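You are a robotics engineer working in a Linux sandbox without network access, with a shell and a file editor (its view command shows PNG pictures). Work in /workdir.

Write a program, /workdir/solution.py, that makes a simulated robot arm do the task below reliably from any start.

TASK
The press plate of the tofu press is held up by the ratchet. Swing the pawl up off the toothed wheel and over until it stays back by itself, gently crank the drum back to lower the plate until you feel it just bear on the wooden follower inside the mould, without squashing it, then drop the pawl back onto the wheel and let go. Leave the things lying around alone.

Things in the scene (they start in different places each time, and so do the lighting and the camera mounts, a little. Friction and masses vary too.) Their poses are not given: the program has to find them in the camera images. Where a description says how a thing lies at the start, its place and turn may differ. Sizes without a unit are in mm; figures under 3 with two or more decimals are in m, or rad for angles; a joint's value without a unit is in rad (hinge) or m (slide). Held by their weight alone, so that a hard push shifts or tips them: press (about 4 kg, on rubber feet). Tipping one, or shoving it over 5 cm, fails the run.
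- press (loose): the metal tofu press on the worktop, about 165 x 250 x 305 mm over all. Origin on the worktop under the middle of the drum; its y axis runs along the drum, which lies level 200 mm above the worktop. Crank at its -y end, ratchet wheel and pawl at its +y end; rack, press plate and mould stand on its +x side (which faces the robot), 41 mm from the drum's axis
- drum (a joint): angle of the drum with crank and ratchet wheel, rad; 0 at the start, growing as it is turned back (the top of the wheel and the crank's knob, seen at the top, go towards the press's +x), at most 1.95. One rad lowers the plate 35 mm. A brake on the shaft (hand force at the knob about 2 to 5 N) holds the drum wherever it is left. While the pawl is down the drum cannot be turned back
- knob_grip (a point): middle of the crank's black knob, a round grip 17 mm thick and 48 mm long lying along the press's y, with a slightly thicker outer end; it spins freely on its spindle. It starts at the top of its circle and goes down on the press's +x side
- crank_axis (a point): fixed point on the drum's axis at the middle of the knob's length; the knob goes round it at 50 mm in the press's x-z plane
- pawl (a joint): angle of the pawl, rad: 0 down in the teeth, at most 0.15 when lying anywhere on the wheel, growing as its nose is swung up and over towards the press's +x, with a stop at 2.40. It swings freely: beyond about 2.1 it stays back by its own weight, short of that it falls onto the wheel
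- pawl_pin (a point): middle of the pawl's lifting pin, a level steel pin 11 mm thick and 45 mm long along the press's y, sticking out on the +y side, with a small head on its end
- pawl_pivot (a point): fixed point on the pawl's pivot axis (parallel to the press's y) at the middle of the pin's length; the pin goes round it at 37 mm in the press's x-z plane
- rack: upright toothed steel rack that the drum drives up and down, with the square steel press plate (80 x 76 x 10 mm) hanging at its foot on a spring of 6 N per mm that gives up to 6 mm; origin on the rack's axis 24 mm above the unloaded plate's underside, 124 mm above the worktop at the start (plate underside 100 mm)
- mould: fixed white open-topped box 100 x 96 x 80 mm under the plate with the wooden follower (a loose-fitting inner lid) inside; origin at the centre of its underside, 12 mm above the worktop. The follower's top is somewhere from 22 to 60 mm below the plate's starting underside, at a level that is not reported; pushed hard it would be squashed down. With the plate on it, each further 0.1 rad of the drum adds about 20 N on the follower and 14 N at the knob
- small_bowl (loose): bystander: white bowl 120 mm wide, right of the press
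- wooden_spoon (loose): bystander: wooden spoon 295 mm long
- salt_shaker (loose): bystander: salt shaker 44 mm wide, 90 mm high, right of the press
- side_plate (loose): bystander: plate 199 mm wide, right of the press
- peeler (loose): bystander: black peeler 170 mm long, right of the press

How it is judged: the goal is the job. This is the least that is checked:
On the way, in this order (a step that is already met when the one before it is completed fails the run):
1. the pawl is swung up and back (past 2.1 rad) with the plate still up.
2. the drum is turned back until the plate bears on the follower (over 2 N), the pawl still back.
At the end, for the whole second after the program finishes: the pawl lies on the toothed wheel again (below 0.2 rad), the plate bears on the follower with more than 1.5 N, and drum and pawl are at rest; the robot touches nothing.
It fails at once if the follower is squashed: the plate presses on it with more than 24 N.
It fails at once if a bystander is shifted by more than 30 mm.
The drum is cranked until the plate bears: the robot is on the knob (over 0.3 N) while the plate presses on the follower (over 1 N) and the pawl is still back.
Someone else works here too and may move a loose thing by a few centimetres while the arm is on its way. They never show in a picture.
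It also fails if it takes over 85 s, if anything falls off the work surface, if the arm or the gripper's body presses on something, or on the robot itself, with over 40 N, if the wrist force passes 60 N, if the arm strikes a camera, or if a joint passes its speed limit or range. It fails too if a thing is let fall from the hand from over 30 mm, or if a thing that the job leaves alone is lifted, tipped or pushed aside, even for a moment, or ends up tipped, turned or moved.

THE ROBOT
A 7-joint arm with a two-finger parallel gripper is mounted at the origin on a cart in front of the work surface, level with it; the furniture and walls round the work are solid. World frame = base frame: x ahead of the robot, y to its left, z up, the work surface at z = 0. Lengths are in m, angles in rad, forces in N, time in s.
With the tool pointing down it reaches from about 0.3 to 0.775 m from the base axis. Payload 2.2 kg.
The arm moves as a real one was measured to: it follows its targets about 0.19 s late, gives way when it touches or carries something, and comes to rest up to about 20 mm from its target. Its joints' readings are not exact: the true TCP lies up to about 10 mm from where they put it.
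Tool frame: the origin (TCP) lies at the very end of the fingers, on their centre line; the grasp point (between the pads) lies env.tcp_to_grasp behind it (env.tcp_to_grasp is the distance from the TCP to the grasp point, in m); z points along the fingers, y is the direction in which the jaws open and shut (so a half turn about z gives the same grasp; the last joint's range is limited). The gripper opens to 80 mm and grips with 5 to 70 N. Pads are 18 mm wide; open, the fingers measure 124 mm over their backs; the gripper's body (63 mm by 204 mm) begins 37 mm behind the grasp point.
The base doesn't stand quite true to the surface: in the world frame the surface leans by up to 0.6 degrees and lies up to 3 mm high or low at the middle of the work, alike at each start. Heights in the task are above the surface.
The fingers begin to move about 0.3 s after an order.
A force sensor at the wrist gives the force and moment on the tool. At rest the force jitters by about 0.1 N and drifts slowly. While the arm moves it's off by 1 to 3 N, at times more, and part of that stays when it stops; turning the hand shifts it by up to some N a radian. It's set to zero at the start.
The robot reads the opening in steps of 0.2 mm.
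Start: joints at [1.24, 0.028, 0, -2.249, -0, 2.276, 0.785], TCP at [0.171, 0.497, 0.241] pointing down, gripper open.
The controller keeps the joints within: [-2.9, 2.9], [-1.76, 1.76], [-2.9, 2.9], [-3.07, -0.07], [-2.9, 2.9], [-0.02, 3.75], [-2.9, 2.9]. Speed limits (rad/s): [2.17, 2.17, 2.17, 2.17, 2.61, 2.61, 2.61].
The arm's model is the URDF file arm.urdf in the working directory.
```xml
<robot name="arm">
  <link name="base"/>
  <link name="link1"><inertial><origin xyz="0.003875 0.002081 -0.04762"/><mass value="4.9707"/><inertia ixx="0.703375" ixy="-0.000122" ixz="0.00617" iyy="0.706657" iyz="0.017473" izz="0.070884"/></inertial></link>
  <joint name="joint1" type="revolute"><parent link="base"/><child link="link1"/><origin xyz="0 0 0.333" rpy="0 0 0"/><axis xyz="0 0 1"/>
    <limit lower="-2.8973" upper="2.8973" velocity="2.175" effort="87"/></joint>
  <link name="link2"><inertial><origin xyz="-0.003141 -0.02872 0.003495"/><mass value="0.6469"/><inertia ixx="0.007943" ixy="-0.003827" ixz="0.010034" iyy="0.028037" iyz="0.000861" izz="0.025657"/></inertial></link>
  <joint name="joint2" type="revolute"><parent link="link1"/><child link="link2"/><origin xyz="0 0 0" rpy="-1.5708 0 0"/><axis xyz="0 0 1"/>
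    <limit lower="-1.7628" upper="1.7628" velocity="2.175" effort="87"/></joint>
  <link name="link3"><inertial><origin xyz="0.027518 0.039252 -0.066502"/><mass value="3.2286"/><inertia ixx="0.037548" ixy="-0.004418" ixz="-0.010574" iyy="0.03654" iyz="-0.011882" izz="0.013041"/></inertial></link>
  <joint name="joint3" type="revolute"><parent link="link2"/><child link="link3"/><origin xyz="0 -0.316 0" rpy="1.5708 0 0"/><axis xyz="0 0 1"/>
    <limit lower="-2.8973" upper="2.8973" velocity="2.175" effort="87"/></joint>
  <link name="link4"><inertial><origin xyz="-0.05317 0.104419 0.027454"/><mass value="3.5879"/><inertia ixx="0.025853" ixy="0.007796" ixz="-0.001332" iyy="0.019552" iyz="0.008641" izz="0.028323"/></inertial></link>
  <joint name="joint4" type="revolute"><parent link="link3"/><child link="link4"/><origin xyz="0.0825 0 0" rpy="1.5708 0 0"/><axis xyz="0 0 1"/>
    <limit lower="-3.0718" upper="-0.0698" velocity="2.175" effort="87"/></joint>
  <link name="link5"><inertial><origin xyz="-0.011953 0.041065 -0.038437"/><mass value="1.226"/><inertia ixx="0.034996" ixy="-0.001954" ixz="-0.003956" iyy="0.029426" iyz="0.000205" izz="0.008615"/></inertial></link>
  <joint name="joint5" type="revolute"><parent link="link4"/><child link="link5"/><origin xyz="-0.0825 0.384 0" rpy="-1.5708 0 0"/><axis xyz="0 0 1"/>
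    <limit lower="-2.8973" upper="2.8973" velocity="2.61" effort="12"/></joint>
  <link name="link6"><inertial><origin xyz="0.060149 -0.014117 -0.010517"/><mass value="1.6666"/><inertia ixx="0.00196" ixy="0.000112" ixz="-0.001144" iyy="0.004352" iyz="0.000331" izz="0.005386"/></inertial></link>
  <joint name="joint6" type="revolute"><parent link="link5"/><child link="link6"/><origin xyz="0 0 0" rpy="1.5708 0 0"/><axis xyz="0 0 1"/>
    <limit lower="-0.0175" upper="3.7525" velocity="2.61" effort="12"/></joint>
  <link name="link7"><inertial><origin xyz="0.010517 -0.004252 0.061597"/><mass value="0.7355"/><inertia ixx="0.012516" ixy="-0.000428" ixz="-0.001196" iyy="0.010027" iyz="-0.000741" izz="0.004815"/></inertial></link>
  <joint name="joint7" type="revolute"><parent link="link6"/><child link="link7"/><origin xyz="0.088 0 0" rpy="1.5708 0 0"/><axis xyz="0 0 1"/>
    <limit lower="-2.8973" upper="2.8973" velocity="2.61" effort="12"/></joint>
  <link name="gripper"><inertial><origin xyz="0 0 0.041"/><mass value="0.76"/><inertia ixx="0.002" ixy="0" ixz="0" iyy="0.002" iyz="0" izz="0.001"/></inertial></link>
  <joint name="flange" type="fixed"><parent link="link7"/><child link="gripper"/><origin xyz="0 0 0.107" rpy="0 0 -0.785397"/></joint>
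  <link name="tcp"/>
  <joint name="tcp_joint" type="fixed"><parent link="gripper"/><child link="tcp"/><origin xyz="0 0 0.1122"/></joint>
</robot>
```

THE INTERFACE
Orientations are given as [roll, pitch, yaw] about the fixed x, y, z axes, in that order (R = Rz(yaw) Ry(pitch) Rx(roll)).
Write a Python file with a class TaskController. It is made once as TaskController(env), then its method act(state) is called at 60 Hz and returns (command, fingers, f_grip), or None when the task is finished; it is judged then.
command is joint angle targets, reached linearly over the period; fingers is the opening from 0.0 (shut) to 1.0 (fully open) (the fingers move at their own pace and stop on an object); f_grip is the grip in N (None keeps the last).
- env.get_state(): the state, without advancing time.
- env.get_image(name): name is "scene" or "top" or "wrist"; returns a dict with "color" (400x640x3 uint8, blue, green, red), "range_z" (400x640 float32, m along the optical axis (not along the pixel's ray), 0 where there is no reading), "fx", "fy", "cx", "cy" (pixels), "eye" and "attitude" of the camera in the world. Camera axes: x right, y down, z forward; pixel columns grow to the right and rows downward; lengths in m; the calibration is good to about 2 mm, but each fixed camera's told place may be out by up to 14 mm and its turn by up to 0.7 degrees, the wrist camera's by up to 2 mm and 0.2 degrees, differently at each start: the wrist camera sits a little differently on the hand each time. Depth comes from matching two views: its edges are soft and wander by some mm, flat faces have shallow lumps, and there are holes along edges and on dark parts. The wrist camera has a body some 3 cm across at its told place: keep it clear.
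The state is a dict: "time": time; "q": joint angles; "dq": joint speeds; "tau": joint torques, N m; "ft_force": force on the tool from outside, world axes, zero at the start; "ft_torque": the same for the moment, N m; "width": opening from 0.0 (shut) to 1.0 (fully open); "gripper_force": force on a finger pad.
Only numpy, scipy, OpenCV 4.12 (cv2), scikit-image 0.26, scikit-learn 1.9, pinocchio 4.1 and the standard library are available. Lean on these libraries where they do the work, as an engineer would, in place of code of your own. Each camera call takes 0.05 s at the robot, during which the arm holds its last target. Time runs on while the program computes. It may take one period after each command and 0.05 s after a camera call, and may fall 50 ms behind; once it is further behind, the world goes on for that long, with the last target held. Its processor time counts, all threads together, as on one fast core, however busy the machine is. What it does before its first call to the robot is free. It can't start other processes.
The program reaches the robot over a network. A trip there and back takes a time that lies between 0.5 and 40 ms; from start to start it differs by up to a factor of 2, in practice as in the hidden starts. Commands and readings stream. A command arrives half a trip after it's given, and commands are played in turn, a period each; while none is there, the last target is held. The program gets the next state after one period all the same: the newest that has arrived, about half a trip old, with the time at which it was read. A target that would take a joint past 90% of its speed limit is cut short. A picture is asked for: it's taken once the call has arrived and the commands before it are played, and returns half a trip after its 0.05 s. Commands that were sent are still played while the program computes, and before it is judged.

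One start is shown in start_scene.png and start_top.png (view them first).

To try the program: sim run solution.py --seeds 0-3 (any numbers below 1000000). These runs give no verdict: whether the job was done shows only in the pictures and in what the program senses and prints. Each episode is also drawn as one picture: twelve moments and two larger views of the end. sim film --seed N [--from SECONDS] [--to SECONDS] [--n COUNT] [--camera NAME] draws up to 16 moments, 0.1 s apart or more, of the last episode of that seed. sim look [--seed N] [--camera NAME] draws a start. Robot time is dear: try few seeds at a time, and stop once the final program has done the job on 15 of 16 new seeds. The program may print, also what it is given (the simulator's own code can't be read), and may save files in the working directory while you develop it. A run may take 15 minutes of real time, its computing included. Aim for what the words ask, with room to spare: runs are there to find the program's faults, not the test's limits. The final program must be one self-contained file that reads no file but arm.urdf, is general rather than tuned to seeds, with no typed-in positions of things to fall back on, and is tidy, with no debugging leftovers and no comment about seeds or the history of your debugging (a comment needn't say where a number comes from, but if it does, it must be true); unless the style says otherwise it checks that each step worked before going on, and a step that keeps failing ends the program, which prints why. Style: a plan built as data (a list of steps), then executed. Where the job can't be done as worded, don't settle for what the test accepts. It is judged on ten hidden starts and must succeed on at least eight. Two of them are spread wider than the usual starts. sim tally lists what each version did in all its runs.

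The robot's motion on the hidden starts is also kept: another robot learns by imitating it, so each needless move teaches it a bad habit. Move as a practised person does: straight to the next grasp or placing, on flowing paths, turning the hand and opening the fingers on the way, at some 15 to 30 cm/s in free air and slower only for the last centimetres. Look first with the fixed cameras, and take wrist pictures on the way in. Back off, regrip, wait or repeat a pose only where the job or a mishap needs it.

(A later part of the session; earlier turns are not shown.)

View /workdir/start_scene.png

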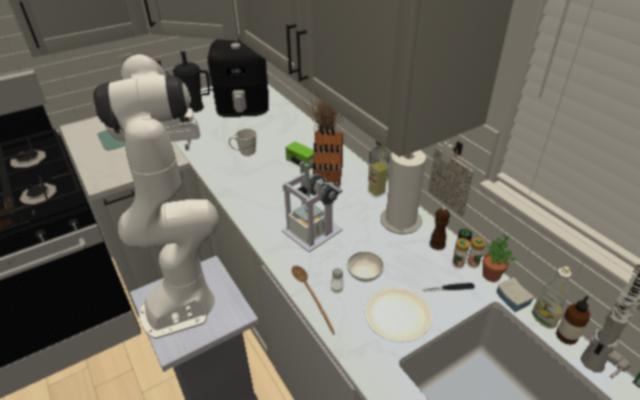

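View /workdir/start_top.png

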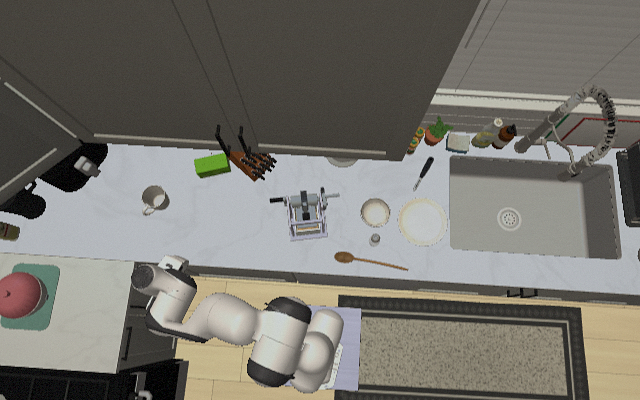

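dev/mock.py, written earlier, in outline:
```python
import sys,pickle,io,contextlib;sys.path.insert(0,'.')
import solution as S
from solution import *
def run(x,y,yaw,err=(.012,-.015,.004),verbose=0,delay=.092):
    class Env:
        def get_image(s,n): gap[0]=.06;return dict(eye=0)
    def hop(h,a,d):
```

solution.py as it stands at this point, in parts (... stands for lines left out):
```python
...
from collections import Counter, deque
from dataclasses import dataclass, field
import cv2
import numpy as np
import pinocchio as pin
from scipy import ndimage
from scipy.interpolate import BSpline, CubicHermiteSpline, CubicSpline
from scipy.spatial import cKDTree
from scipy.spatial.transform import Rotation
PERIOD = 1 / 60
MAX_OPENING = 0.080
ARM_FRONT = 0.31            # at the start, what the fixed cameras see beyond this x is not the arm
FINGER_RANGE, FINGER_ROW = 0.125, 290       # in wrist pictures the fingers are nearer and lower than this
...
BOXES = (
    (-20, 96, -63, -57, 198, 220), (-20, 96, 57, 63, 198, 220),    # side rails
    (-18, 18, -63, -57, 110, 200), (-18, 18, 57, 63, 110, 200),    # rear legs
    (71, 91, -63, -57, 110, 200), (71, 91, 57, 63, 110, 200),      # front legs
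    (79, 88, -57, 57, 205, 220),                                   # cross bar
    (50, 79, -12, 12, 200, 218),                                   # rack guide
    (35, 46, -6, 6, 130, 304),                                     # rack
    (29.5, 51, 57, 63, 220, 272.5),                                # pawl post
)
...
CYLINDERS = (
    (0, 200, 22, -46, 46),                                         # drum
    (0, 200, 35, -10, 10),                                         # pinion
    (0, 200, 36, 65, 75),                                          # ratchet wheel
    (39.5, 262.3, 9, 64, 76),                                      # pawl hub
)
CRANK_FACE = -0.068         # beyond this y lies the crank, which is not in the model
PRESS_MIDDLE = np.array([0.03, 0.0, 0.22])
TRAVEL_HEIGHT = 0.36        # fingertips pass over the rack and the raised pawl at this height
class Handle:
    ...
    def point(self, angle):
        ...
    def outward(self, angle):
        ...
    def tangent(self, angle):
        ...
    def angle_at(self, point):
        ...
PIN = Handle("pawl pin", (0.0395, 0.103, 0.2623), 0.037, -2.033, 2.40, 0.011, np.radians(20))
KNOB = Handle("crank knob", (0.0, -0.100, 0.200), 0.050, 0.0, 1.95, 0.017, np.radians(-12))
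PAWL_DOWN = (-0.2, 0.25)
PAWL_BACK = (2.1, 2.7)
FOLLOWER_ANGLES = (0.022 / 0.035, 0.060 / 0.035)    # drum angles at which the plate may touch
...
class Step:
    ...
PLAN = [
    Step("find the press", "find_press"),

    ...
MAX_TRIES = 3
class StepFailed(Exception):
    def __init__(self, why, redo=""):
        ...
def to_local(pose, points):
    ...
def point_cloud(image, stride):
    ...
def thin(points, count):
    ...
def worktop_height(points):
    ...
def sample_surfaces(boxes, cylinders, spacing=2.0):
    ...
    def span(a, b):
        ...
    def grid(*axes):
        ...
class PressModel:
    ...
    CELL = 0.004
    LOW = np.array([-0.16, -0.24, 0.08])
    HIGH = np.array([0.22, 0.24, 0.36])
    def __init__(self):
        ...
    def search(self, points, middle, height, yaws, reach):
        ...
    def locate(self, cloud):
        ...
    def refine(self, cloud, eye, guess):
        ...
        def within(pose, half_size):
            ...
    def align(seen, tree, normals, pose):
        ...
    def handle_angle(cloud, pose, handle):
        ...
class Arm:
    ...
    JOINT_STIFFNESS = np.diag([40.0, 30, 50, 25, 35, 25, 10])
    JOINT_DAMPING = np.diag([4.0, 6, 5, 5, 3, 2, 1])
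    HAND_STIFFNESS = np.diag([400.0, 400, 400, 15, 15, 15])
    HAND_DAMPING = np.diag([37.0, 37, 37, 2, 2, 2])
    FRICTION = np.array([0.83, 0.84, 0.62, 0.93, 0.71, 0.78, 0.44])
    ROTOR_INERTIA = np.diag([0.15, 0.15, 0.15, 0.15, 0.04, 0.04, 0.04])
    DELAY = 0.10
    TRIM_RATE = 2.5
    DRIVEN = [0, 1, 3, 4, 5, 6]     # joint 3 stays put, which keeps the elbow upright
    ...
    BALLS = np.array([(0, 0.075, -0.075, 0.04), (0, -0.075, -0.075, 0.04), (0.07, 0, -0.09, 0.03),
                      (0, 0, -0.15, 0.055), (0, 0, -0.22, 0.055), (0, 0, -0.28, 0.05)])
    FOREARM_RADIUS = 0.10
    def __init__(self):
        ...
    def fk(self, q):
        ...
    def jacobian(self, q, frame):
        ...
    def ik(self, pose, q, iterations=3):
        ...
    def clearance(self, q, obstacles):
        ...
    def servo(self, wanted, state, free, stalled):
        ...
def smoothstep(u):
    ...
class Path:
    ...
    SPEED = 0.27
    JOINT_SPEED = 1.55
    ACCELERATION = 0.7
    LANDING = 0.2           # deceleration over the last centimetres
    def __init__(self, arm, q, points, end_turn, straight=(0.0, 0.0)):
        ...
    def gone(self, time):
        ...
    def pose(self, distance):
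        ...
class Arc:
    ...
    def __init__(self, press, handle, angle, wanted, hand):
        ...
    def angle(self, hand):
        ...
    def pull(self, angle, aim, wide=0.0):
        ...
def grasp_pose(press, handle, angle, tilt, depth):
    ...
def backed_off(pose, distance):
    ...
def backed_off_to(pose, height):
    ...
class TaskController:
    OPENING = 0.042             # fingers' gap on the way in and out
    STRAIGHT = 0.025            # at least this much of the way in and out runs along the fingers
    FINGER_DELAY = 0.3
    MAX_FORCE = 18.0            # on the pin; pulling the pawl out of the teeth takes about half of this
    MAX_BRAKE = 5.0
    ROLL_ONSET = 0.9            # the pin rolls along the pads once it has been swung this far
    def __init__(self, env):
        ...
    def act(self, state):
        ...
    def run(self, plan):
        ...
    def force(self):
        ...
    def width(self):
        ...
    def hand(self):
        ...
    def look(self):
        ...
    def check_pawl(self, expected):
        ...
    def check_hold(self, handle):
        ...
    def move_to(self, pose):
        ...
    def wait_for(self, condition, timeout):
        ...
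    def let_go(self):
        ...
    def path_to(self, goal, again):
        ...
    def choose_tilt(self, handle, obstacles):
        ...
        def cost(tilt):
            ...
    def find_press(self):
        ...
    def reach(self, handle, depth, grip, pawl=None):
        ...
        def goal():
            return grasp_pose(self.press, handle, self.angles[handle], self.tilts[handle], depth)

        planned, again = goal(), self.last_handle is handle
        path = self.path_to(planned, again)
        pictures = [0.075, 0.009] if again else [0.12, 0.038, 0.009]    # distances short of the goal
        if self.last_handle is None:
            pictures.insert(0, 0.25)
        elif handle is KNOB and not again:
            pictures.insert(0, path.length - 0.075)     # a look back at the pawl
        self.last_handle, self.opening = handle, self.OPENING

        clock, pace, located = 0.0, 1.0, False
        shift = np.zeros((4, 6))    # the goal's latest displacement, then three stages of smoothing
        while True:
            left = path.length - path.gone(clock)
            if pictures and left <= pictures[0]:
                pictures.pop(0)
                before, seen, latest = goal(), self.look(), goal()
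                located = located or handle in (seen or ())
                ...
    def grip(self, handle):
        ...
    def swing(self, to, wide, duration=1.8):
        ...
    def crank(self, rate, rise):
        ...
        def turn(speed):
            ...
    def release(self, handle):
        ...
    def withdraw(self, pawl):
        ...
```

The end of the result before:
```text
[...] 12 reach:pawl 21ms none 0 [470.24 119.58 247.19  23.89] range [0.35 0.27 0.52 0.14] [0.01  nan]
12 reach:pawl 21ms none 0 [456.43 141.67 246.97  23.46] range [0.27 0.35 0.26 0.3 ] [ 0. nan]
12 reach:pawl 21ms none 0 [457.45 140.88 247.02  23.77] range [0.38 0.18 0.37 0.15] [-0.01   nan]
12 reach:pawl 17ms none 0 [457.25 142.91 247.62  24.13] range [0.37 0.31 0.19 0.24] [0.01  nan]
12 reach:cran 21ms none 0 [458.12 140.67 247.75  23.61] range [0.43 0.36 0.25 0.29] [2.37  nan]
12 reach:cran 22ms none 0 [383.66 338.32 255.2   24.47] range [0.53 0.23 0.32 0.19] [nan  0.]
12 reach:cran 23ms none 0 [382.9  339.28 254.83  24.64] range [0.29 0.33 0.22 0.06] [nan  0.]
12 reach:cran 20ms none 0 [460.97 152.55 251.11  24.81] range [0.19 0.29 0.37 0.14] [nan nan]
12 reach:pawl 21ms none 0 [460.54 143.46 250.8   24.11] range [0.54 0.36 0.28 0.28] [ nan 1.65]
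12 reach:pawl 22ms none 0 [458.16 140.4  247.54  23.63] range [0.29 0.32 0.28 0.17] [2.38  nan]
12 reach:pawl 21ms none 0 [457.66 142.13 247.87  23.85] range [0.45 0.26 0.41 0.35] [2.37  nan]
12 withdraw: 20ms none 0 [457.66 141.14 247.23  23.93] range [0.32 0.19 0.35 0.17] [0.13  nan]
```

```bash
cd /workdir; python - <<'E'
exec(open('dev/ed.py').read())
rep("                before, seen, latest = goal(), self.look(), goal()\n","                before = goal()\n                seen = self.look()\n                latest = goal()\n")
save()
E
sed -n '1,125p;300,760p' solution.py; awk 'length>110' solution.py
```

```text
"""Tofu press: swing the pawl back, crank the plate onto the follower, drop the pawl again.

The job is the list PLAN, which TaskController runs step by step. The press is found by fitting
a model of boxes and cylinders to depth pictures: roughly with a fixed camera, then closely with
the wrist camera on the way in to each grasp. The follower is found by feel.
"""
from collections import Counter, deque
from dataclasses import dataclass, field

import cv2
import numpy as np
import pinocchio as pin
from scipy import ndimage
from scipy.interpolate import BSpline, CubicHermiteSpline, CubicSpline
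from scipy.spatial import cKDTree
from scipy.spatial.transform import Rotation

PERIOD = 1 / 60
MAX_OPENING = 0.080
ARM_FRONT = 0.31            # at the start, what the fixed cameras see beyond this x is not the arm
FINGER_RANGE, FINGER_ROW = 0.125, 290       # in wrist pictures the fingers are nearer and lower than this

# ---------------------------------------------------------------------------------------------
# The press, in its own frame

# Shapes in mm, measured in wrist pictures. Boxes: x0, x1, y0, y1, z0, z1.
BOXES = (
    (-20, 96, -63, -57, 198, 220), (-20, 96, 57, 63, 198, 220),    # side rails
    (-18, 18, -63, -57, 110, 200), (-18, 18, 57, 63, 110, 200),    # rear legs
    (71, 91, -63, -57, 110, 200), (71, 91, 57, 63, 110, 200),      # front legs
    (79, 88, -57, 57, 205, 220),                                   # cross bar
    (50, 79, -12, 12, 200, 218),                                   # rack guide
    (35, 46, -6, 6, 130, 304),                                     # rack
    (29.5, 51, 57, 63, 220, 272.5),                                # pawl post
)
# Cylinders along y: x, z, radius, y0, y1.
CYLINDERS = (
    (0, 200, 22, -46, 46),                                         # drum
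    (0, 200, 35, -10, 10),                                         # pinion
    (0, 200, 36, 65, 75),                                          # ratchet wheel
    (39.5, 262.3, 9, 64, 76),                                      # pawl hub
)
CRANK_FACE = -0.068         # beyond this y lies the crank, which is not in the model
PRESS_MIDDLE = np.array([0.03, 0.0, 0.22])
TRAVEL_HEIGHT = 0.36        # fingertips pass over the rack and the raised pawl at this height


@dataclass(frozen=True)
class Handle:
    """A round grip that lies along the press's y and goes round an axis parallel to it."""
    name: str
    axis: tuple             # point on that axis, at the place along y where the grip is held
    radius: float
    zero: float             # its direction at joint angle 0, from straight up towards +x
    travel: float           # range of the joint
    thickness: float
    lean: float             # the hand leans this far towards +y, to clear the frame and rack

    def point(self, angle):
        return self.axis + self.radius * self.outward(angle)

    def outward(self, angle):
        a = self.zero + angle
        return np.array([np.sin(a), 0.0, np.cos(a)])

    def tangent(self, angle):
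        a = self.zero + angle
        return np.array([np.cos(a), 0.0, -np.sin(a)])

    def angle_at(self, point):
        x, _, z = point - self.axis
        return np.arctan2(x, z) - self.zero


PIN = Handle("pawl pin", (0.0395, 0.103, 0.2623), 0.037, -2.033, 2.40, 0.011, np.radians(20))
KNOB = Handle("crank knob", (0.0, -0.100, 0.200), 0.050, 0.0, 1.95, 0.017, np.radians(-12))

PAWL_DOWN = (-0.2, 0.25)
PAWL_BACK = (2.1, 2.7)
FOLLOWER_ANGLES = (0.022 / 0.035, 0.060 / 0.035)    # drum angles at which the plate may touch

# ---------------------------------------------------------------------------------------------
# The plan


@dataclass(frozen=True)
class Step:
    name: str
    action: str             # method of TaskController
    args: dict = field(default_factory=dict)
    redo: str = ""          # the step to go back to if this one fails (default: itself)


# The pin has to turn between the pads, so it is held lightly. It rolls towards the fingertips as
# it is lifted and away from them as it is lowered, hence the two depths. The knob spins freely.
PLAN = [
    Step("find the press", "find_press"),

    Step("reach the lowered pawl", "reach", dict(handle=PIN, depth=0.015, grip=10.0)),
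    Step("grip the lowered pawl", "grip", dict(handle=PIN), "reach the lowered pawl"),
    Step("swing the pawl back", "swing", dict(to=2.5, wide=0.006), "reach the lowered pawl"),
    Step("let go of the raised pawl", "release", dict(handle=PIN)),

    Step("reach the knob", "reach",
         dict(handle=KNOB, depth=0.010, grip=30.0, pawl=(PAWL_BACK, "reach the lowered pawl"))),
    Step("grip the knob", "grip", dict(handle=KNOB), "reach the knob"),
    Step("crank until the plate bears", "crank", dict(rate=0.4, rise=4.5), "reach the knob"),
    Step("let go of the knob", "release", dict(handle=KNOB)),

    Step("reach the raised pawl", "reach",
         dict(handle=PIN, depth=0.009, grip=5.0, pawl=(PAWL_BACK, "reach the lowered pawl"))),
    Step("grip the raised pawl", "grip", dict(handle=PIN), "reach the raised pawl"),
    Step("lower the pawl", "swing", dict(to=0.25, wide=-0.003), "withdraw"),
    Step("let go of the lowered pawl", "release", dict(handle=PIN)),

    Step("withdraw", "withdraw", dict(pawl=(PAWL_DOWN, "reach the raised pawl"))),
]
MAX_TRIES = 3


class StepFailed(Exception):
    def __init__(self, why, redo=""):
        super().__init__(why)
        self.redo = redo

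        return angles[scores.argmax()] if scores.max() > 0.4 else None


# ---------------------------------------------------------------------------------------------
# Moving


class Arm:
    """Kinematics, and a servo that makes up for the arm's lag, friction and sag."""
    # How the arm's own controller responds, fitted to logged motion.
    JOINT_STIFFNESS = np.diag([40.0, 30, 50, 25, 35, 25, 10])
    JOINT_DAMPING = np.diag([4.0, 6, 5, 5, 3, 2, 1])
    HAND_STIFFNESS = np.diag([400.0, 400, 400, 15, 15, 15])
    HAND_DAMPING = np.diag([37.0, 37, 37, 2, 2, 2])
    FRICTION = np.array([0.83, 0.84, 0.62, 0.93, 0.71, 0.78, 0.44])
    ROTOR_INERTIA = np.diag([0.15, 0.15, 0.15, 0.15, 0.04, 0.04, 0.04])
    DELAY = 0.10
    TRIM_RATE = 2.5
    DRIVEN = [0, 1, 3, 4, 5, 6]     # joint 3 stays put, which keeps the elbow upright
    # Balls round the hand, camera and wrist: x, y, z in the tool frame, radius.
    BALLS = np.array([(0, 0.075, -0.075, 0.04), (0, -0.075, -0.075, 0.04), (0.07, 0, -0.09, 0.03),
                      (0, 0, -0.15, 0.055), (0, 0, -0.22, 0.055), (0, 0, -0.28, 0.05)])
    FOREARM_RADIUS = 0.10

    def __init__(self):
        self.model = pin.buildModelFromUrdf("arm.urdf")
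        self.data = self.model.createData()
        self.tcp = self.model.getFrameId("tcp")
        self.flange = self.model.getFrameId("gripper")
        self.lower = self.model.lowerPositionLimit + 0.03
        self.upper = self.model.upperPositionLimit - 0.03
        self.history = deque(maxlen=30)
        self.speed = np.zeros(7)
        self.acceleration = np.zeros(7)
        self.friction = np.zeros(7)
        self.trim = np.zeros(7)

    def fk(self, q):
        pin.framesForwardKinematics(self.model, self.data, q)
        return self.data.oMf[self.tcp].copy()

    def jacobian(self, q, frame):
        return pin.computeFrameJacobian(self.model, self.data, q, frame, pin.LOCAL_WORLD_ALIGNED)

    def ik(self, pose, q, iterations=3):
        q = q.copy()
        for _ in range(iterations):
            now = self.fk(q)
            error = np.r_[pose.translation - now.translation, pin.log3(pose.rotation @ now.rotation.T)]
            jac = self.jacobian(q, self.tcp)[:, self.DRIVEN]
            step = np.linalg.solve(jac.T @ jac + 1e-4 * np.eye(6), jac.T @ error)
            q[self.DRIVEN] += step / max(1.0, np.abs(step).max() / 0.4)
            q = np.clip(q, self.lower, self.upper)
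        return q

    def clearance(self, q, obstacles):
        pose = self.fk(q)
        centres = np.vstack([self.BALLS[:, :3] @ pose.rotation.T + pose.translation,
                             self.data.oMi[6].translation])
        distance, _ = obstacles.query(centres, distance_upper_bound=0.2)
        return np.min(distance - np.r_[self.BALLS[:, 3], self.FOREARM_RADIUS])

    def servo(self, wanted, state, free, stalled):
        """Joint targets that bring the arm to wanted.

        Errors are trimmed out only in free air, and motion is allowed for only if not stalled.
        """
        now = state["time"]
        if self.history:
            speed = 0.0 if stalled else (wanted - self.history[-1][1]) / PERIOD
            change = 0.7 * (speed - self.speed)
            self.speed += change
            self.acceleration += 0.4 * (change / PERIOD - self.acceleration)
        self.history.append((now, wanted))
        jac = self.jacobian(wanted, self.flange)
        stiffness = self.JOINT_STIFFNESS + jac.T @ self.HAND_STIFFNESS @ jac
        damping = self.JOINT_DAMPING + jac.T @ self.HAND_DAMPING @ jac
        if free:
            times, past = zip(*self.history)
            due = np.array([np.interp(now - self.DELAY, times, joint) for joint in np.transpose(past)])
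            rate = self.TRIM_RATE / (1 + np.sum(self.speed ** 2) / 0.5)
            self.trim += rate * PERIOD * stiffness @ (due - state["q"])
            self.trim = np.clip(self.trim, -4 * self.FRICTION, 4 * self.FRICTION)
        self.friction += 0.25 * (self.FRICTION * np.tanh(self.speed / 0.01) - self.friction)
        inertia = pin.crba(self.model, self.data, wanted) + self.ROTOR_INERTIA
        torque = inertia @ self.acceleration + damping @ self.speed + self.friction + self.trim
        return np.clip(wanted + np.linalg.solve(stiffness, torque), self.lower, self.upper)


def smoothstep(u):
    u = np.clip(u, 0.0, 1.0)
    return u * u * (3 - 2 * u)


class Path:
    """A rounded path through control points, timed to land softly, turning the hand on the way."""
    SPEED = 0.27
    JOINT_SPEED = 1.55
    ACCELERATION = 0.7
    LANDING = 0.2           # deceleration over the last centimetres

    def __init__(self, arm, q, points, end_turn, straight=(0.0, 0.0)):
        """Starts at the joints q. The hand does not turn over the straight first and last lengths."""
        start = arm.fk(q)
        knots = np.r_[0, 0, np.linspace(0, 1, len(points)), 1, 1]
        dense = BSpline(knots, np.array([start.translation, *points]), 2)(np.linspace(0, 1, 400))
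        along = np.r_[0, np.cumsum(np.linalg.norm(np.diff(dense, axis=0), axis=1))]
        along, distinct = np.unique(along, return_index=True)
        self.length = along[-1]
        self.position = CubicSpline(along, dense[distinct])
        self.start_turn = start.rotation
        self.turn = pin.log3(start.rotation.T @ end_turn)
        self.turning = (straight[0], max(self.length - sum(straight), 0.01))

        s = self.length * smoothstep(np.linspace(0, 1, 60))
        left = self.length - s
        joints = [q]
        for distance in s[1:]:
            joints.append(arm.ik(self.pose(distance), joints[-1], 1))
        gearing = np.abs(np.gradient(joints, s, axis=0)).max(axis=1)
        bend = np.linalg.norm(np.gradient(self.position(s, 1), s, axis=0), axis=1)
        limit = np.minimum.reduce([
            np.minimum(self.SPEED, self.JOINT_SPEED / (gearing + 1e-6)) ** 2,
            self.ACCELERATION / (bend + 1e-6),
            2 * self.LANDING * left + 2 * self.ACCELERATION * np.maximum(left - 0.05, 0)])
        limit[0] = 0.0
        speed = np.sqrt(np.min(limit + 2 * self.ACCELERATION * np.abs(s[:, None] - s), axis=1))
        times = np.r_[0, np.cumsum(2 * np.diff(s) / (speed[1:] + speed[:-1]))]

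        blend = 14              # periods over which changes of speed are rounded off
        ticks = PERIOD * np.arange(int(times[-1] / PERIOD) + blend + 2)
        gone = CubicHermiteSpline(times, s, speed)(np.clip(ticks - PERIOD * blend / 2, 0, times[-1]))
        self.progress = CubicSpline(ticks, ndimage.uniform_filter1d(gone, blend + 1, mode="nearest"))
        self.duration = ticks[-1]

    def gone(self, time):
        return float(self.progress(min(time, self.duration)))

    def pose(self, distance):
        share = smoothstep((distance - self.turning[0]) / self.turning[1])
        return pin.SE3(self.start_turn @ pin.exp3(share * self.turn), self.position(distance))


class Arc:
    """The circle that a held handle goes round, tied to where the hand took hold of it."""

    def __init__(self, press, handle, angle, wanted, hand):
        self.handle = handle
        self.turn = press.rotation
        self.first = handle.point(angle)
        self.wanted, self.hand = wanted, hand
        fingers = wanted.rotation[:, 2] @ self.turn * (1, 0, 1)
        self.along_pads = fingers / np.linalg.norm(fingers)
        self.slide = 0.0        # how much deeper in the fingers the handle now lies

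    def angle(self, hand):
        moved = (hand.translation - self.hand.translation) @ self.turn
        return self.handle.angle_at(self.first + moved - self.slide * self.along_pads)

    def pull(self, angle, aim, wide=0.0):
        """TCP pose that draws the handle from angle towards aim along its tangent, not the chord."""
        base = np.clip(aim, angle - 0.15, angle + 0.15)
        point = (self.handle.point(base) + wide * self.handle.outward(base)
                 + (aim - base) * self.handle.radius * self.handle.tangent(base))
        moved = point - self.first + self.slide * self.along_pads
        return pin.SE3(self.wanted.rotation, self.wanted.translation + self.turn @ moved)


def grasp_pose(press, handle, angle, tilt, depth):
    """TCP pose with the handle depth behind the fingertips and the hand tilted towards +x."""
    down = np.array([[0.0, -1, 0], [-1, 0, 0], [0, 0, -1]])
    turn = pin.rpy.rpyToMatrix(-handle.lean, tilt, 0.0) @ down
    return press * pin.SE3(turn, handle.point(angle) + depth * turn[:, 2])


def backed_off(pose, distance):
    return pose.translation - distance * pose.rotation[:, 2]


def backed_off_to(pose, height):
    return backed_off(pose, max(height - pose.translation[2], 0.0) / -pose.rotation[2, 2])


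# ---------------------------------------------------------------------------------------------
# Doing the job


class TaskController:
    OPENING = 0.042             # fingers' gap on the way in and out
    STRAIGHT = 0.025            # at least this much of the way in and out runs along the fingers
    FINGER_DELAY = 0.3
    MAX_FORCE = 18.0            # on the pin; pulling the pawl out of the teeth takes about half of this
    MAX_BRAKE = 5.0
    ROLL_ONSET = 0.9            # the pin rolls along the pads once it has been swung this far

    def __init__(self, env):
        self.env = env
        self.arm = Arm()
        self.model = PressModel()
        self.state = env.get_state()
        self.wanted = self.state["q"].copy()
        self.opening, self.grip_force = MAX_OPENING, None
        self.holding = self.stalled = False
        self.forces = deque([np.zeros(3)], maxlen=5)
        self.force_zero = np.zeros(3)
        self.press = None
        self.tilts = {}
        self.angles = {PIN: 0.0, KNOB: 0.0}
        self.last_handle = None
        self.brake = self.MAX_BRAKE
        self.steps = self.run(PLAN)

    def act(self, state):
        self.state = state
        self.forces.append(state["ft_force"])
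        try:
            next(self.steps)
        except StopIteration:
            return None
        command = self.arm.servo(self.wanted, state, not self.holding, self.stalled)
        return command, self.opening / MAX_OPENING, self.grip_force

    def run(self, plan):
        """Run the steps in turn; after a failure let go and resume at the step it names."""
        names = [step.name for step in plan]
        failures = Counter()
        index = 0
        while index < len(plan):
            step = plan[index]
            try:
                yield from getattr(self, step.action)(**step.args)
                index += 1
            except StepFailed as failure:
                failures[step.name] += 1
                print(f"{step.name}: {failure}")
                if self.opening < self.OPENING or self.holding:
                    yield from self.let_go()
                if failures[step.name] >= MAX_TRIES:
                    print(f"Stopping: '{step.name}' failed {MAX_TRIES} times.")
                    return
                index = names.index(failure.redo or step.redo or step.name)
        print("Done: the plate bears on the follower and the pawl is back on the wheel.")

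    # Senses

    @property
    def force(self):
        return np.mean(self.forces, axis=0) - self.force_zero

    @property
    def width(self):
        return self.state["width"] * MAX_OPENING

    @property
    def hand(self):
        return self.arm.fk(self.state["q"])

    def look(self):
        """Update the press and its handles from a wrist picture; returns the handles seen or None."""
        image = self.env.get_image("wrist")
        cloud = point_cloud(image, 3)
        press = self.model.refine(cloud, image["eye"], self.press)
        if press is None:
            return None
        self.press = press
        seen = {handle: self.model.handle_angle(cloud, press, handle) for handle in self.angles}
        seen = {handle: angle for handle, angle in seen.items() if angle is not None}
        self.angles.update(seen)
        return seen

    def check_pawl(self, expected):
        (low, high), redo = expected
        if not low < self.angles[PIN] < high:
            raise StepFailed(f"the pawl is at {self.angles[PIN]:.2f} rad", redo)

    def check_hold(self, handle):
        if not -0.004 < self.width - handle.thickness < 0.002:
            raise StepFailed(f"the {handle.name} is not in the fingers ({self.width * 1000:.1f} mm)")

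    # Motions

    def move_to(self, pose):
        self.wanted = self.arm.ik(pose, self.wanted)

    def wait_for(self, condition, timeout):
        end = self.state["time"] + timeout
        while not condition() and self.state["time"] < end:
            yield
        return condition()

    def let_go(self):
        """Open the fingers; returns whether they came clear."""
        self.opening = self.OPENING
        opened = yield from self.wait_for(lambda: self.width > self.OPENING - 0.012, 1.5)
        self.holding = self.stalled = False
        return opened

    def path_to(self, goal, again):
        """The way to a grasp: over the press, or only just clear of the handle for another try."""
        start = self.arm.fk(self.wanted)
        height = self.press.translation[2] + TRAVEL_HEIGHT
        if again:
            height = min(height, goal.translation[2] + 0.075)
        rise, above = backed_off_to(start, height), backed_off_to(goal, height)
        way_in = [above, backed_off(goal, self.STRAIGHT), goal.translation]
        if self.last_handle is None:
            return Path(self.arm, self.wanted, [rise + 0.15 * (above - rise), *way_in], goal.rotation, (0, 0.07))
        clear = min(self.STRAIGHT, np.linalg.norm(rise - start.translation) / 2)
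        return Path(self.arm, self.wanted, [backed_off(start, clear), rise, *way_in], goal.rotation, (clear, 0.07))

    def choose_tilt(self, handle, obstacles):
        """The hand's tilt for a handle: near upright, unless furniture or a joint limit is close."""
        def cost(tilt):
            ends = [grasp_pose(self.press, handle, a, tilt, 0.01) for a in (0.0, handle.travel)]
            above = [pin.SE3(end.rotation, backed_off_to(end, TRAVEL_HEIGHT)) for end in ends]
            q, total = self.wanted, abs(tilt - np.radians(15))
            for pose, iterations in zip(above + ends, (10, 3, 4, 3)):
                q = self.arm.ik(pose, q, iterations)
                margin = np.min(np.minimum(q - self.arm.lower, self.arm.upper - q))
                total += 20 * max(0.05 - self.arm.clearance(q, obstacles), 0) + 5 * max(0.2 - margin, 0)
            return total
        return min(np.radians(np.arange(5, 51, 5)), key=cost)

    # Steps

    def find_press(self):
        for camera in ("top", "scene"):
            cloud = point_cloud(self.env.get_image(camera), 1)
            self.press = self.model.locate(cloud)
            if self.press is not None:
                break
            yield
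        else:
            raise StepFailed("no press in the fixed cameras' pictures")
        local = to_local(self.press, cloud)
        nearby = np.all(np.abs(local - (0, 0, 0.5)) < (0.5, 0.5, 0.35), axis=1) & (cloud[:, 0] > ARM_FRONT)
        own = np.all(np.abs(local - PRESS_MIDDLE) < (0.12, 0.17, 0.15), axis=1)
        obstacles = cKDTree(cloud[nearby & ~own][::2])
        self.tilts = {handle: self.choose_tilt(handle, obstacles) for handle in self.angles}
        yield

    def reach(self, handle, depth, grip, pawl=None):
        """One sweep up, across and down onto a handle, steered by wrist pictures.

        The fingers are told to close during the last millimetres.
        """
        def goal():
            return grasp_pose(self.press, handle, self.angles[handle], self.tilts[handle], depth)

        planned, again = goal(), self.last_handle is handle
        path = self.path_to(planned, again)
        pictures = [0.075, 0.009] if again else [0.12, 0.038, 0.009]    # distances short of the goal
        if self.last_handle is None:
            pictures.insert(0, 0.25)
        elif handle is KNOB and not again:
            pictures.insert(0, path.length - 0.075)     # a look back at the pawl
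        self.last_handle, self.opening = handle, self.OPENING

        clock, pace, located = 0.0, 1.0, False
        shift = np.zeros((4, 6))    # the goal's latest displacement, then three stages of smoothing
        while True:
            left = path.length - path.gone(clock)
            if pictures and left <= pictures[0]:
                pictures.pop(0)
                before = goal()
                seen = self.look()
                latest = goal()
                located = located or handle in (seen or ())
                if pawl:
                    self.check_pawl(pawl)
                if len(pictures) == 1 and (seen is None or not located):
                    raise StepFailed(f"the wrist camera does not see the {handle.name}")
                # By the last picture the fingers are round the handle: they only follow it along itself.
                moved = before.actInv(latest.translation)
                if not pictures and (abs(moved[1]) > 0.010 or seen is None and not again):
                    raise StepFailed("the press has moved")
                if pictures or np.linalg.norm(moved) > 0.005:
                    shift[0] = np.r_[latest.translation - planned.translation,
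                                     pin.log3(latest.rotation @ planned.rotation.T)]

            for stage in (1, 2, 3):
                shift[stage] += 0.14 * (shift[stage - 1] - shift[stage])
            # After a big displacement the descent waits for the hand to line up again.
            pending = np.linalg.norm(shift[0, :3] - shift[3, :3])
            pace += 0.14 * ((pending < max(0.2 * left, 0.006)) - pace)
            clock += pace * PERIOD
            pose = path.pose(path.gone(clock))
            self.move_to(pin.SE3(pin.exp3(shift[3, 3:]) @ pose.rotation, pose.translation + shift[3, :3]))

            if left > 0.06:
                self.force_zero = np.mean(self.forces, axis=0)
            elif np.linalg.norm(self.force) > 8.0:
                raise StepFailed(f"bumped into something near the {handle.name}")
            if not pictures and clock > path.duration - self.FINGER_DELAY and pending < 0.002:
                self.opening, self.grip_force = 0.0, grip
                if clock > path.duration:
                    return
            yield

    def grip(self, handle):
        yield from self.wait_for(lambda: self.width < handle.thickness + 0.012, 1.5)
        self.force_zero = np.mean(self.forces, axis=0)
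        self.holding = True
        yield from self.wait_for(lambda: self.width < handle.thickness + 0.002
                                 and self.state["gripper_force"] > 0.6 * self.grip_force, 0.8)
        self.check_hold(handle)
        if np.linalg.norm(self.hand.translation - self.arm.fk(self.wanted).translation) > 0.007:
            raise StepFailed(f"the hand is not squarely on the {handle.name}")

    def swing(self, to, wide, duration=1.8):
        """Carry the pin round the pawl's pivot, allowing for its rolling along the pads.

        Near the wheel the hand swings wide of the circle, or inside it. That chooses the pad on
        which the pin rolls, so that it rolls deeper into the fingers rather than out of them.
        """
        arc = Arc(self.press, PIN, self.angles[PIN], self.arm.fk(self.wanted), self.hand)
        first, clock = self.angles[PIN], 0.0
        while clock < duration:
            clock += PERIOD
            aim = first + (to - first) * smoothstep(clock / duration)
            angle = self.angles[PIN] = arc.angle(self.hand)
            rolled = PIN.thickness / 2 * np.logaddexp(0, 5 * (abs(angle - first) - self.ROLL_ONSET)) / 5
            arc.slide = -np.sign(to - first) * rolled
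            self.move_to(arc.pull(angle, aim, wide * np.sin(np.pi * np.clip(aim / 1.3, 0, 1)) ** 2))
            self.check_hold(PIN)
            force = np.linalg.norm(self.force)
            if to < angle < to + 0.35 and to < first and force > 7.0:
                break       # felt the wheel
            if force > self.MAX_FORCE:
                raise StepFailed("the pawl does not swing freely")
            if clock > duration - self.FINGER_DELAY / 2 and abs(angle - to) < 0.3:
                self.opening = self.OPENING
            yield
        if not (yield from self.wait_for(lambda: abs(arc.angle(self.hand) - to) < 0.35, 0.3)):
            raise StepFailed("the pawl did not come all the way")
        self.angles[PIN] = min(arc.angle(self.hand), PIN.travel)

    def crank(self, rate, rise):
        """Turn the drum back until it stalls with rise N more on the knob than the brake takes."""
        arc = Arc(self.press, KNOB, self.angles[KNOB], self.arm.fk(self.wanted), self.hand)
        first = aim = self.angles[KNOB]
        speed, usual_lag, felt = 0.0, 0.0, []

        def turn(speed):
            """Advance the aim; returns the drum's angle and the push on the knob."""
            nonlocal aim
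            self.check_hold(KNOB)
            angle = self.angles[KNOB] = arc.angle(self.hand)
            aim += speed * PERIOD
            self.move_to(arc.pull(angle, aim))
            return angle, -self.force @ self.press.rotation @ KNOB.tangent(angle)

        while True:
            speed = min(speed + 2.0 * PERIOD, rate)
            angle, push = turn(speed)
            felt.append((angle, push, aim - angle))
            running = [row for row in felt if max(angle - 0.35, first + 0.08) < row[0] < angle - 0.08]
            if len(running) > 10:
                _, self.brake, usual_lag = np.median(running, axis=0)
            if angle < FOLLOWER_ANGLES[0] - 0.12:
                if push > self.MAX_BRAKE + rise:
            return Path(self.arm, self.wanted, [rise + 0.15 * (above - rise), *way_in], goal.rotation, (0, 0.07))
        return Path(self.arm, self.wanted, [backed_off(start, clear), rise, *way_in], goal.rotation, (clear, 0.07))
        print(f"The plate bears at {angle:.2f} rad: {push:.1f} N on the knob, the brake taking {self.brake:.1f} N.")
```

```bash
cd /workdir; python - <<'E'
exec(open('dev/ed.py').read())
rep('''    def check_hold(self, handle):
        if not -0.004 < self.width - handle.thickness < 0.002:''','''    def check_hold(self, handle, spare=0.004):
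        if not -0.004 < self.width - handle.thickness < spare:''')
rep('''0.8)
        self.check_hold(handle)''','''0.8)
        self.check_hold(handle, spare=0.002)    # any wider, and the fingers are on its thick end''')
between("        Near the wheel the hand swings wide",'        """\n        arc = Arc(self.press, PIN','''        Near the wheel the hand runs up to wide outside the circle. Outside, it pulls the pawl
        squarely out of the teeth; inside, it makes the descending pin roll deeper into the fingers.
''')
between("        if self.last_handle is None:\n            return Path","    def choose_tilt",'''        if self.last_handle is None:
            clear, way_out = 0.0, [rise + 0.15 * (above - rise)]
        else:
            clear = min(self.STRAIGHT, np.linalg.norm(rise - start.translation) / 2)
            way_out = [backed_off(start, clear), rise]
        return Path(self.arm, self.wanted, way_out + way_in, goal.rotation, (clear, 0.07))

''')
rep('''        print(f"The plate bears at {angle:.2f} rad: {push:.1f} N on the knob, the brake taking {self.brake:.1f} N.")''',
'''        print(f"The plate bears at {angle:.2f} rad: {push:.1f} N on the knob, "
              f"the brake taking {self.brake:.1f} N.")''')
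rep("abs(moved[1]) > 0.010 or seen is None and not again","abs(moved[1]) > 0.010 or (seen is None and not again)")
rep("if to < angle < to + 0.35 and to < first and force > 7.0:","if to < first and angle < to + 0.35 and force > 7.0:")
save()
E
sim run solution.py --seeds 100-107
```

```text
seed 100: ran (22.62 s)
  peaks (forces smoothed over 0.04 s; joint_speed as a share of its limit): {'wrist_N': 10.86, 'joint_speed': 0.64}
  printed:
    The plate bears at 0.70 rad: 7.2 N on the knob, the brake taking 2.7 N.
    Done: the plate bears on the follower and the pawl is back on the wheel.
seed 101: ran (24.14 s)
  peaks (forces smoothed over 0.04 s; joint_speed as a share of its limit): {'wrist_N': 13.91, 'joint_speed': 0.63}
  printed:
    The plate bears at 1.43 rad: 7.8 N on the knob, the brake taking 3.1 N.
    Done: the plate bears on the follower and the pawl is back on the wheel.
seed 102: ran (28.48 s)
  peaks (forces smoothed over 0.04 s; joint_speed as a share of its limit): {'wrist_N': 15.43, 'joint_speed': 0.64}; upsets: ['press was moved 26 mm at 4.4 s']
  printed:
    grip the lowered pawl: the pawl pin is not in the fingers (0.4 mm)
    The plate bears at 1.01 rad: 8.5 N on the knob, the brake taking 4.0 N.
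    Done: the plate bears on the follower and the pawl is back on the wheel.
seed 103: ran (26.18 s)
  peaks (forces smoothed over 0.04 s; joint_speed as a share of its limit): {'wrist_N': 16.91, 'joint_speed': 0.63}; upsets: ['press was moved 18 mm at 3.8 s']
  printed:
    grip the lowered pawl: the hand is not squarely on the pawl pin
    The plate bears at 0.82 rad: 8.4 N on the knob, the brake taking 3.9 N.
    Done: the plate bears on the follower and the pawl is back on the wheel.
seed 104: ran (23.27 s)
  peaks (forces smoothed over 0.04 s; joint_speed as a share of its limit): {'wrist_N': 12.76, 'joint_speed': 0.63}
  printed:
    The plate bears at 1.33 rad: 8.2 N on the knob, the brake taking 3.7 N.
    Done: the plate bears on the follower and the pawl is back on the wheel.
seed 105: ran (23.68 s)
  peaks (forces smoothed over 0.04 s; joint_speed as a share of its limit): {'wrist_N': 13.64, 'joint_speed': 0.67}
  printed:
    The plate bears at 1.30 rad: 7.7 N on the knob, the brake taking 3.1 N.
    Done: the plate bears on the follower and the pawl is back on the wheel.
seed 106: ran (24.12 s)
  peaks (forces smoothed over 0.04 s; joint_speed as a share of its limit): {'wrist_N': 13.35, 'joint_speed': 0.64}
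  printed:
    The plate bears at 0.71 rad: 8.6 N on the knob, the brake taking 4.0 N.
    Done: the plate bears on the follower and the pawl is back on the wheel.
seed 107: ran (23.36 s)
  peaks (forces smoothed over 0.04 s; joint_speed as a share of its limit): {'wrist_N': 12.03, 'joint_speed': 0.63}
  printed:
    The plate bears at 1.22 rad: 7.4 N on the knob, the brake taking 2.7 N.
    Done: the plate bears on the follower and the pawl is back on the wheel.
seed 100 drawn, picture: /workdir/pics/film_30_100.png
seed 101 drawn, picture: /workdir/pics/film_30_101.png
seed 102 drawn, picture: /workdir/pics/film_30_102.png
seed 103 drawn, picture: /workdir/pics/film_30_103.png
seed 104 drawn, picture: /workdir/pics/film_30_104.png
seed 105 drawn, picture: /workdir/pics/film_30_105.png
seed 106 drawn, picture: /workdir/pics/film_30_106.png
seed 107 drawn, picture: /workdir/pics/film_30_107.png
8 run
```

```bash
cd /workdir; sim film --seed 102 --from 3.4 --to 6.4 --n 16 --camera wrist; sim film --seed 103 --from 3.0 --to 6.0 --n 16 --camera wrist
```

```text
picture: /workdir/pics/part_2_102.png
picture: /workdir/pics/part_3_103.png
```

View /workdir/pics/part_2_102.png

View /workdir/pics/part_3_103.png

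View /workdir/pics/film_30_102.png

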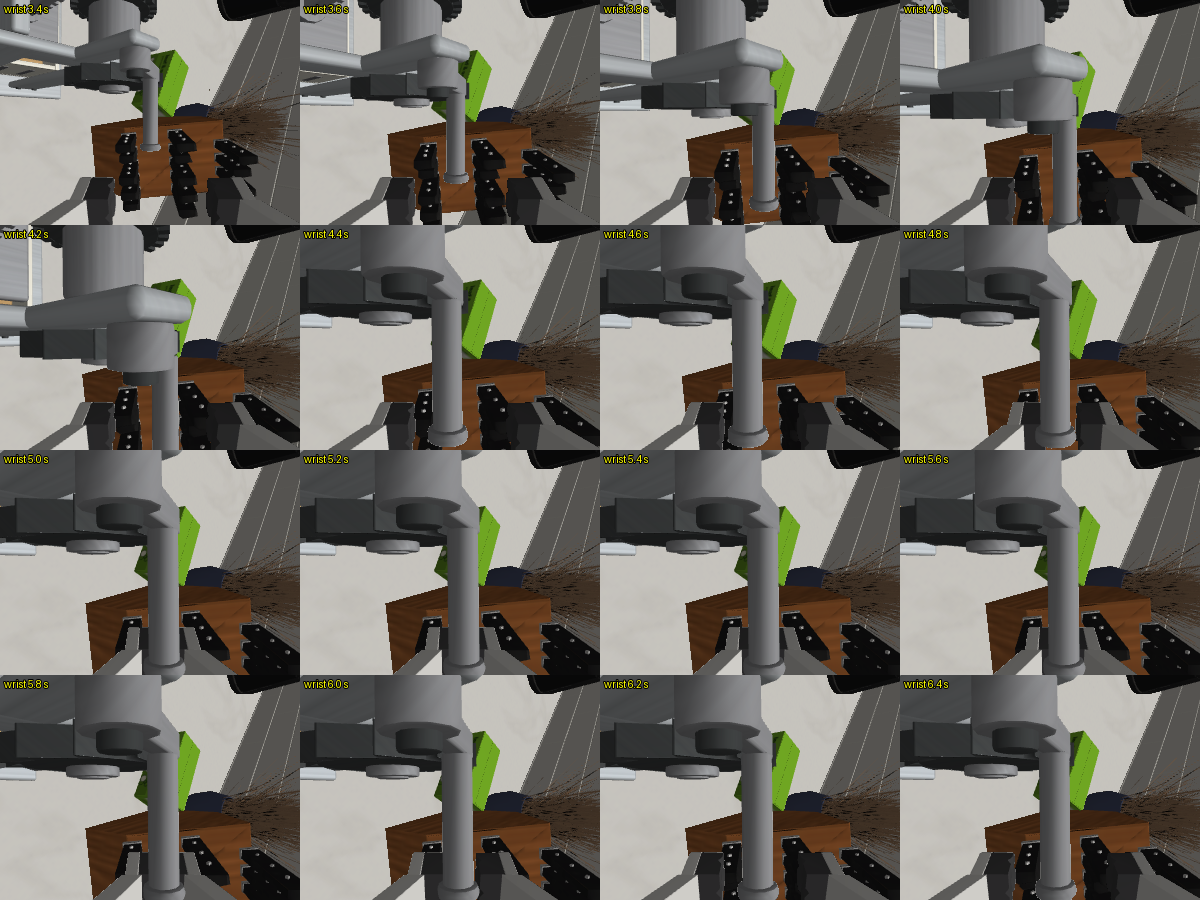

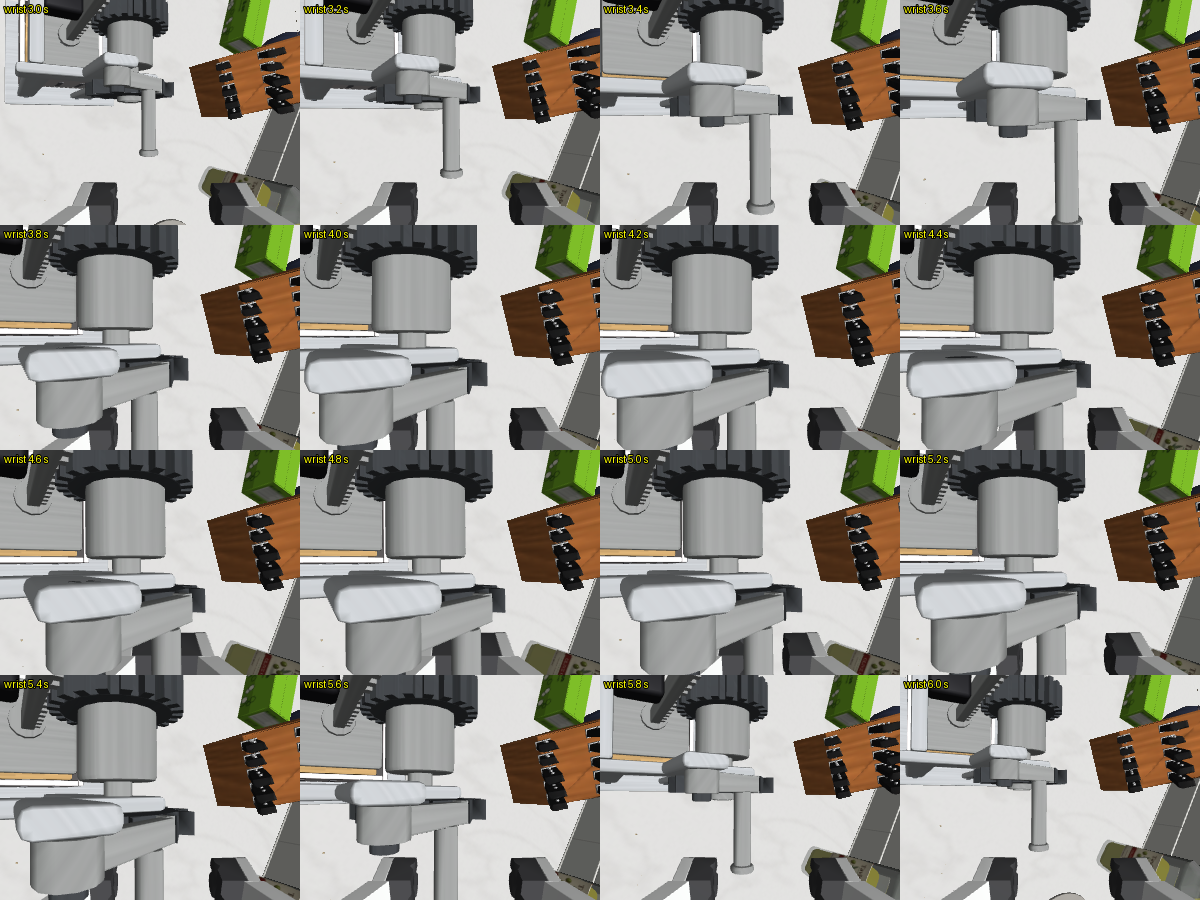

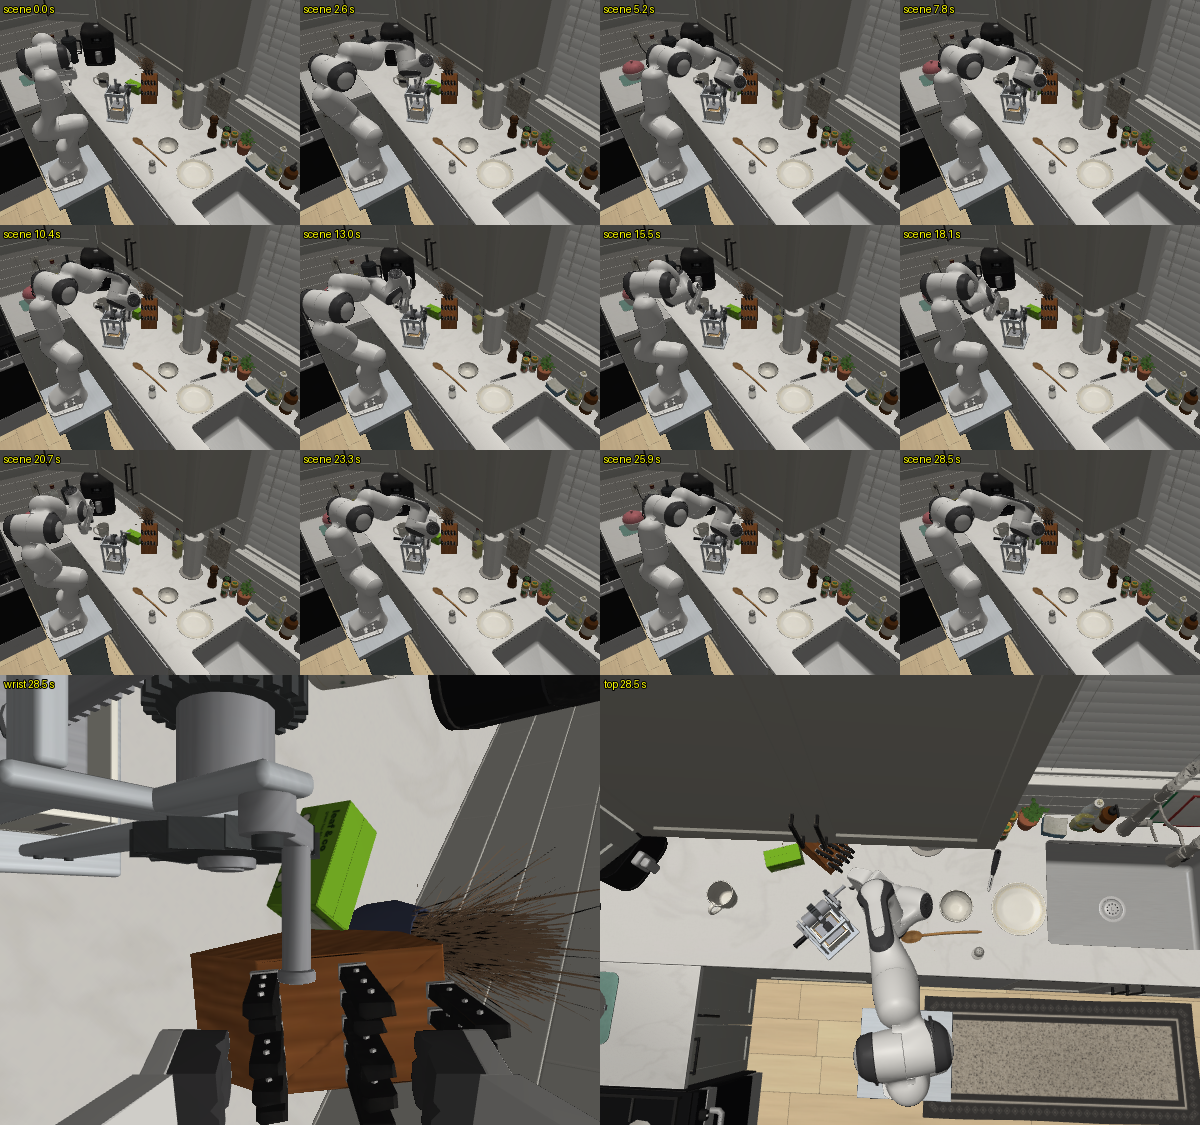

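```bash
cd /workdir; cat > dev/far.py <<'E'
from mock import *
import sys
for r,b,d in [(.56,30,13),(.56,15,20),(.58,25,20),(.58,36,25),(.58,12,10),(.60,12,-25),(.60,25,0),(.60,25,28),(.60,38,30),(.60,12,28),(.62,35,0),(.47,10,30),(.47,40,-35),(.5,42,30)][int(sys.argv[1])::4]:
    run(round(r*np.cos(np.radians(b)),3),round(r*np.sin(np.radians(b)),3),b+d)
E
export OMP_NUM_THREADS=1; for i in 0 1 2 3; do python dev/far.py $i > dev/o$i 2>&1 & done; wait; cat dev/o?
```

```text
(np.float64(0.485), np.float64(0.28), 43) tilt [50.0 15.0] T17.1 maxerr 13.2 end [1.5 3.0 1.6] dq 1.66 obs 40 hand 9 fing 13 margin 0.22 q5 1.46 q6 2.77
(np.float64(0.567), np.float64(0.121), 22) tilt [50.0 25.0] T17.5 maxerr 15.3 end [1.6 1.8 1.5] dq 1.66 obs 30 hand 9 fing 13 margin 0.19 q5 1.50 q6 2.92
(np.float64(0.473), np.float64(0.369), 68) tilt [50.0 15.0] T16.6 maxerr 15.0 end [1.2 2.3 2.3] dq 1.62 obs -35 hand 9 fing 14 margin 0.28 q5 1.20 q6 2.90
(np.float64(0.36), np.float64(0.302), 5) tilt [10.0 15.0] T15.1 maxerr 15.0 end [2.1 1.4 2.0] dq 1.48 obs 156 hand 16 fing 13 margin 0.17 q5 0.57 q6 2.64
(np.float64(0.541), np.float64(0.145), 35) tilt [50.0 15.0] T17.2 maxerr 15.2 end [1.4 2.7 2.5] dq 1.67 obs 18 hand 9 fing 13 margin 0.23 q5 1.35 q6 2.84
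(np.float64(0.587), np.float64(0.125), -13) tilt [30.0 50.0] T17.1 maxerr 13.5 end [1.7 1.2 2.3] dq 1.62 obs 36 hand 11 fing 13 margin 0.27 q5 1.46 q6 2.96
(np.float64(0.587), np.float64(0.125), 40) tilt [50.0 15.0] T17.1 maxerr 14.5 end [1.3 2.3 2.3] dq 1.62 obs -27 hand 9 fing 14 margin 0.28 q5 1.22 q6 2.88
(np.float64(0.372), np.float64(0.335), 72) tilt [45.0 10.0] T16.4 maxerr 12.8 end [1.6 1.9 2.2] dq 1.65 obs 28 hand 9 fing 14 margin 0.22 q5 1.13 q6 2.81
(np.float64(0.526), np.float64(0.245), 45) tilt [50.0 15.0] T17.0 maxerr 15.2 end [1.4 2.6 2.1] dq 1.66 obs 9 hand 9 fing 13 margin 0.25 q5 1.34 q6 2.83
(np.float64(0.544), np.float64(0.254), 25) tilt [50.0 15.0] T17.3 maxerr 13.6 end [1.5 3.0 2.0] dq 1.66 obs 19 hand 9 fing 13 margin 0.23 q5 1.68 q6 2.86
(np.float64(0.508), np.float64(0.356), 35) tilt [50.0 15.0] T17.2 maxerr 13.6 end [1.6 3.0 2.0] dq 1.66 obs 38 hand 10 fing 13 margin 0.26 q5 1.66 q6 2.87
(np.float64(0.469), np.float64(0.341), 61) tilt [50.0 15.0] T16.8 maxerr 14.5 end [1.3 2.4 2.4] dq 1.65 obs 10 hand 9 fing 14 margin 0.25 q5 1.27 q6 2.87
(np.float64(0.544), np.float64(0.254), 53) tilt [50.0 15.0] T16.9 maxerr 15.2 end [1.2 2.3 2.3] dq 1.62 obs -23 hand 9 fing 14 margin 0.28 q5 1.22 q6 2.88
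(np.float64(0.463), np.float64(0.082), 40) tilt [45.0  5.0] T17.0 maxerr 15.0 end [1.8 1.8 1.8] dq 1.67 obs 56 hand 9 fing 14 margin 0.19 q5 1.13 q6 2.68
```

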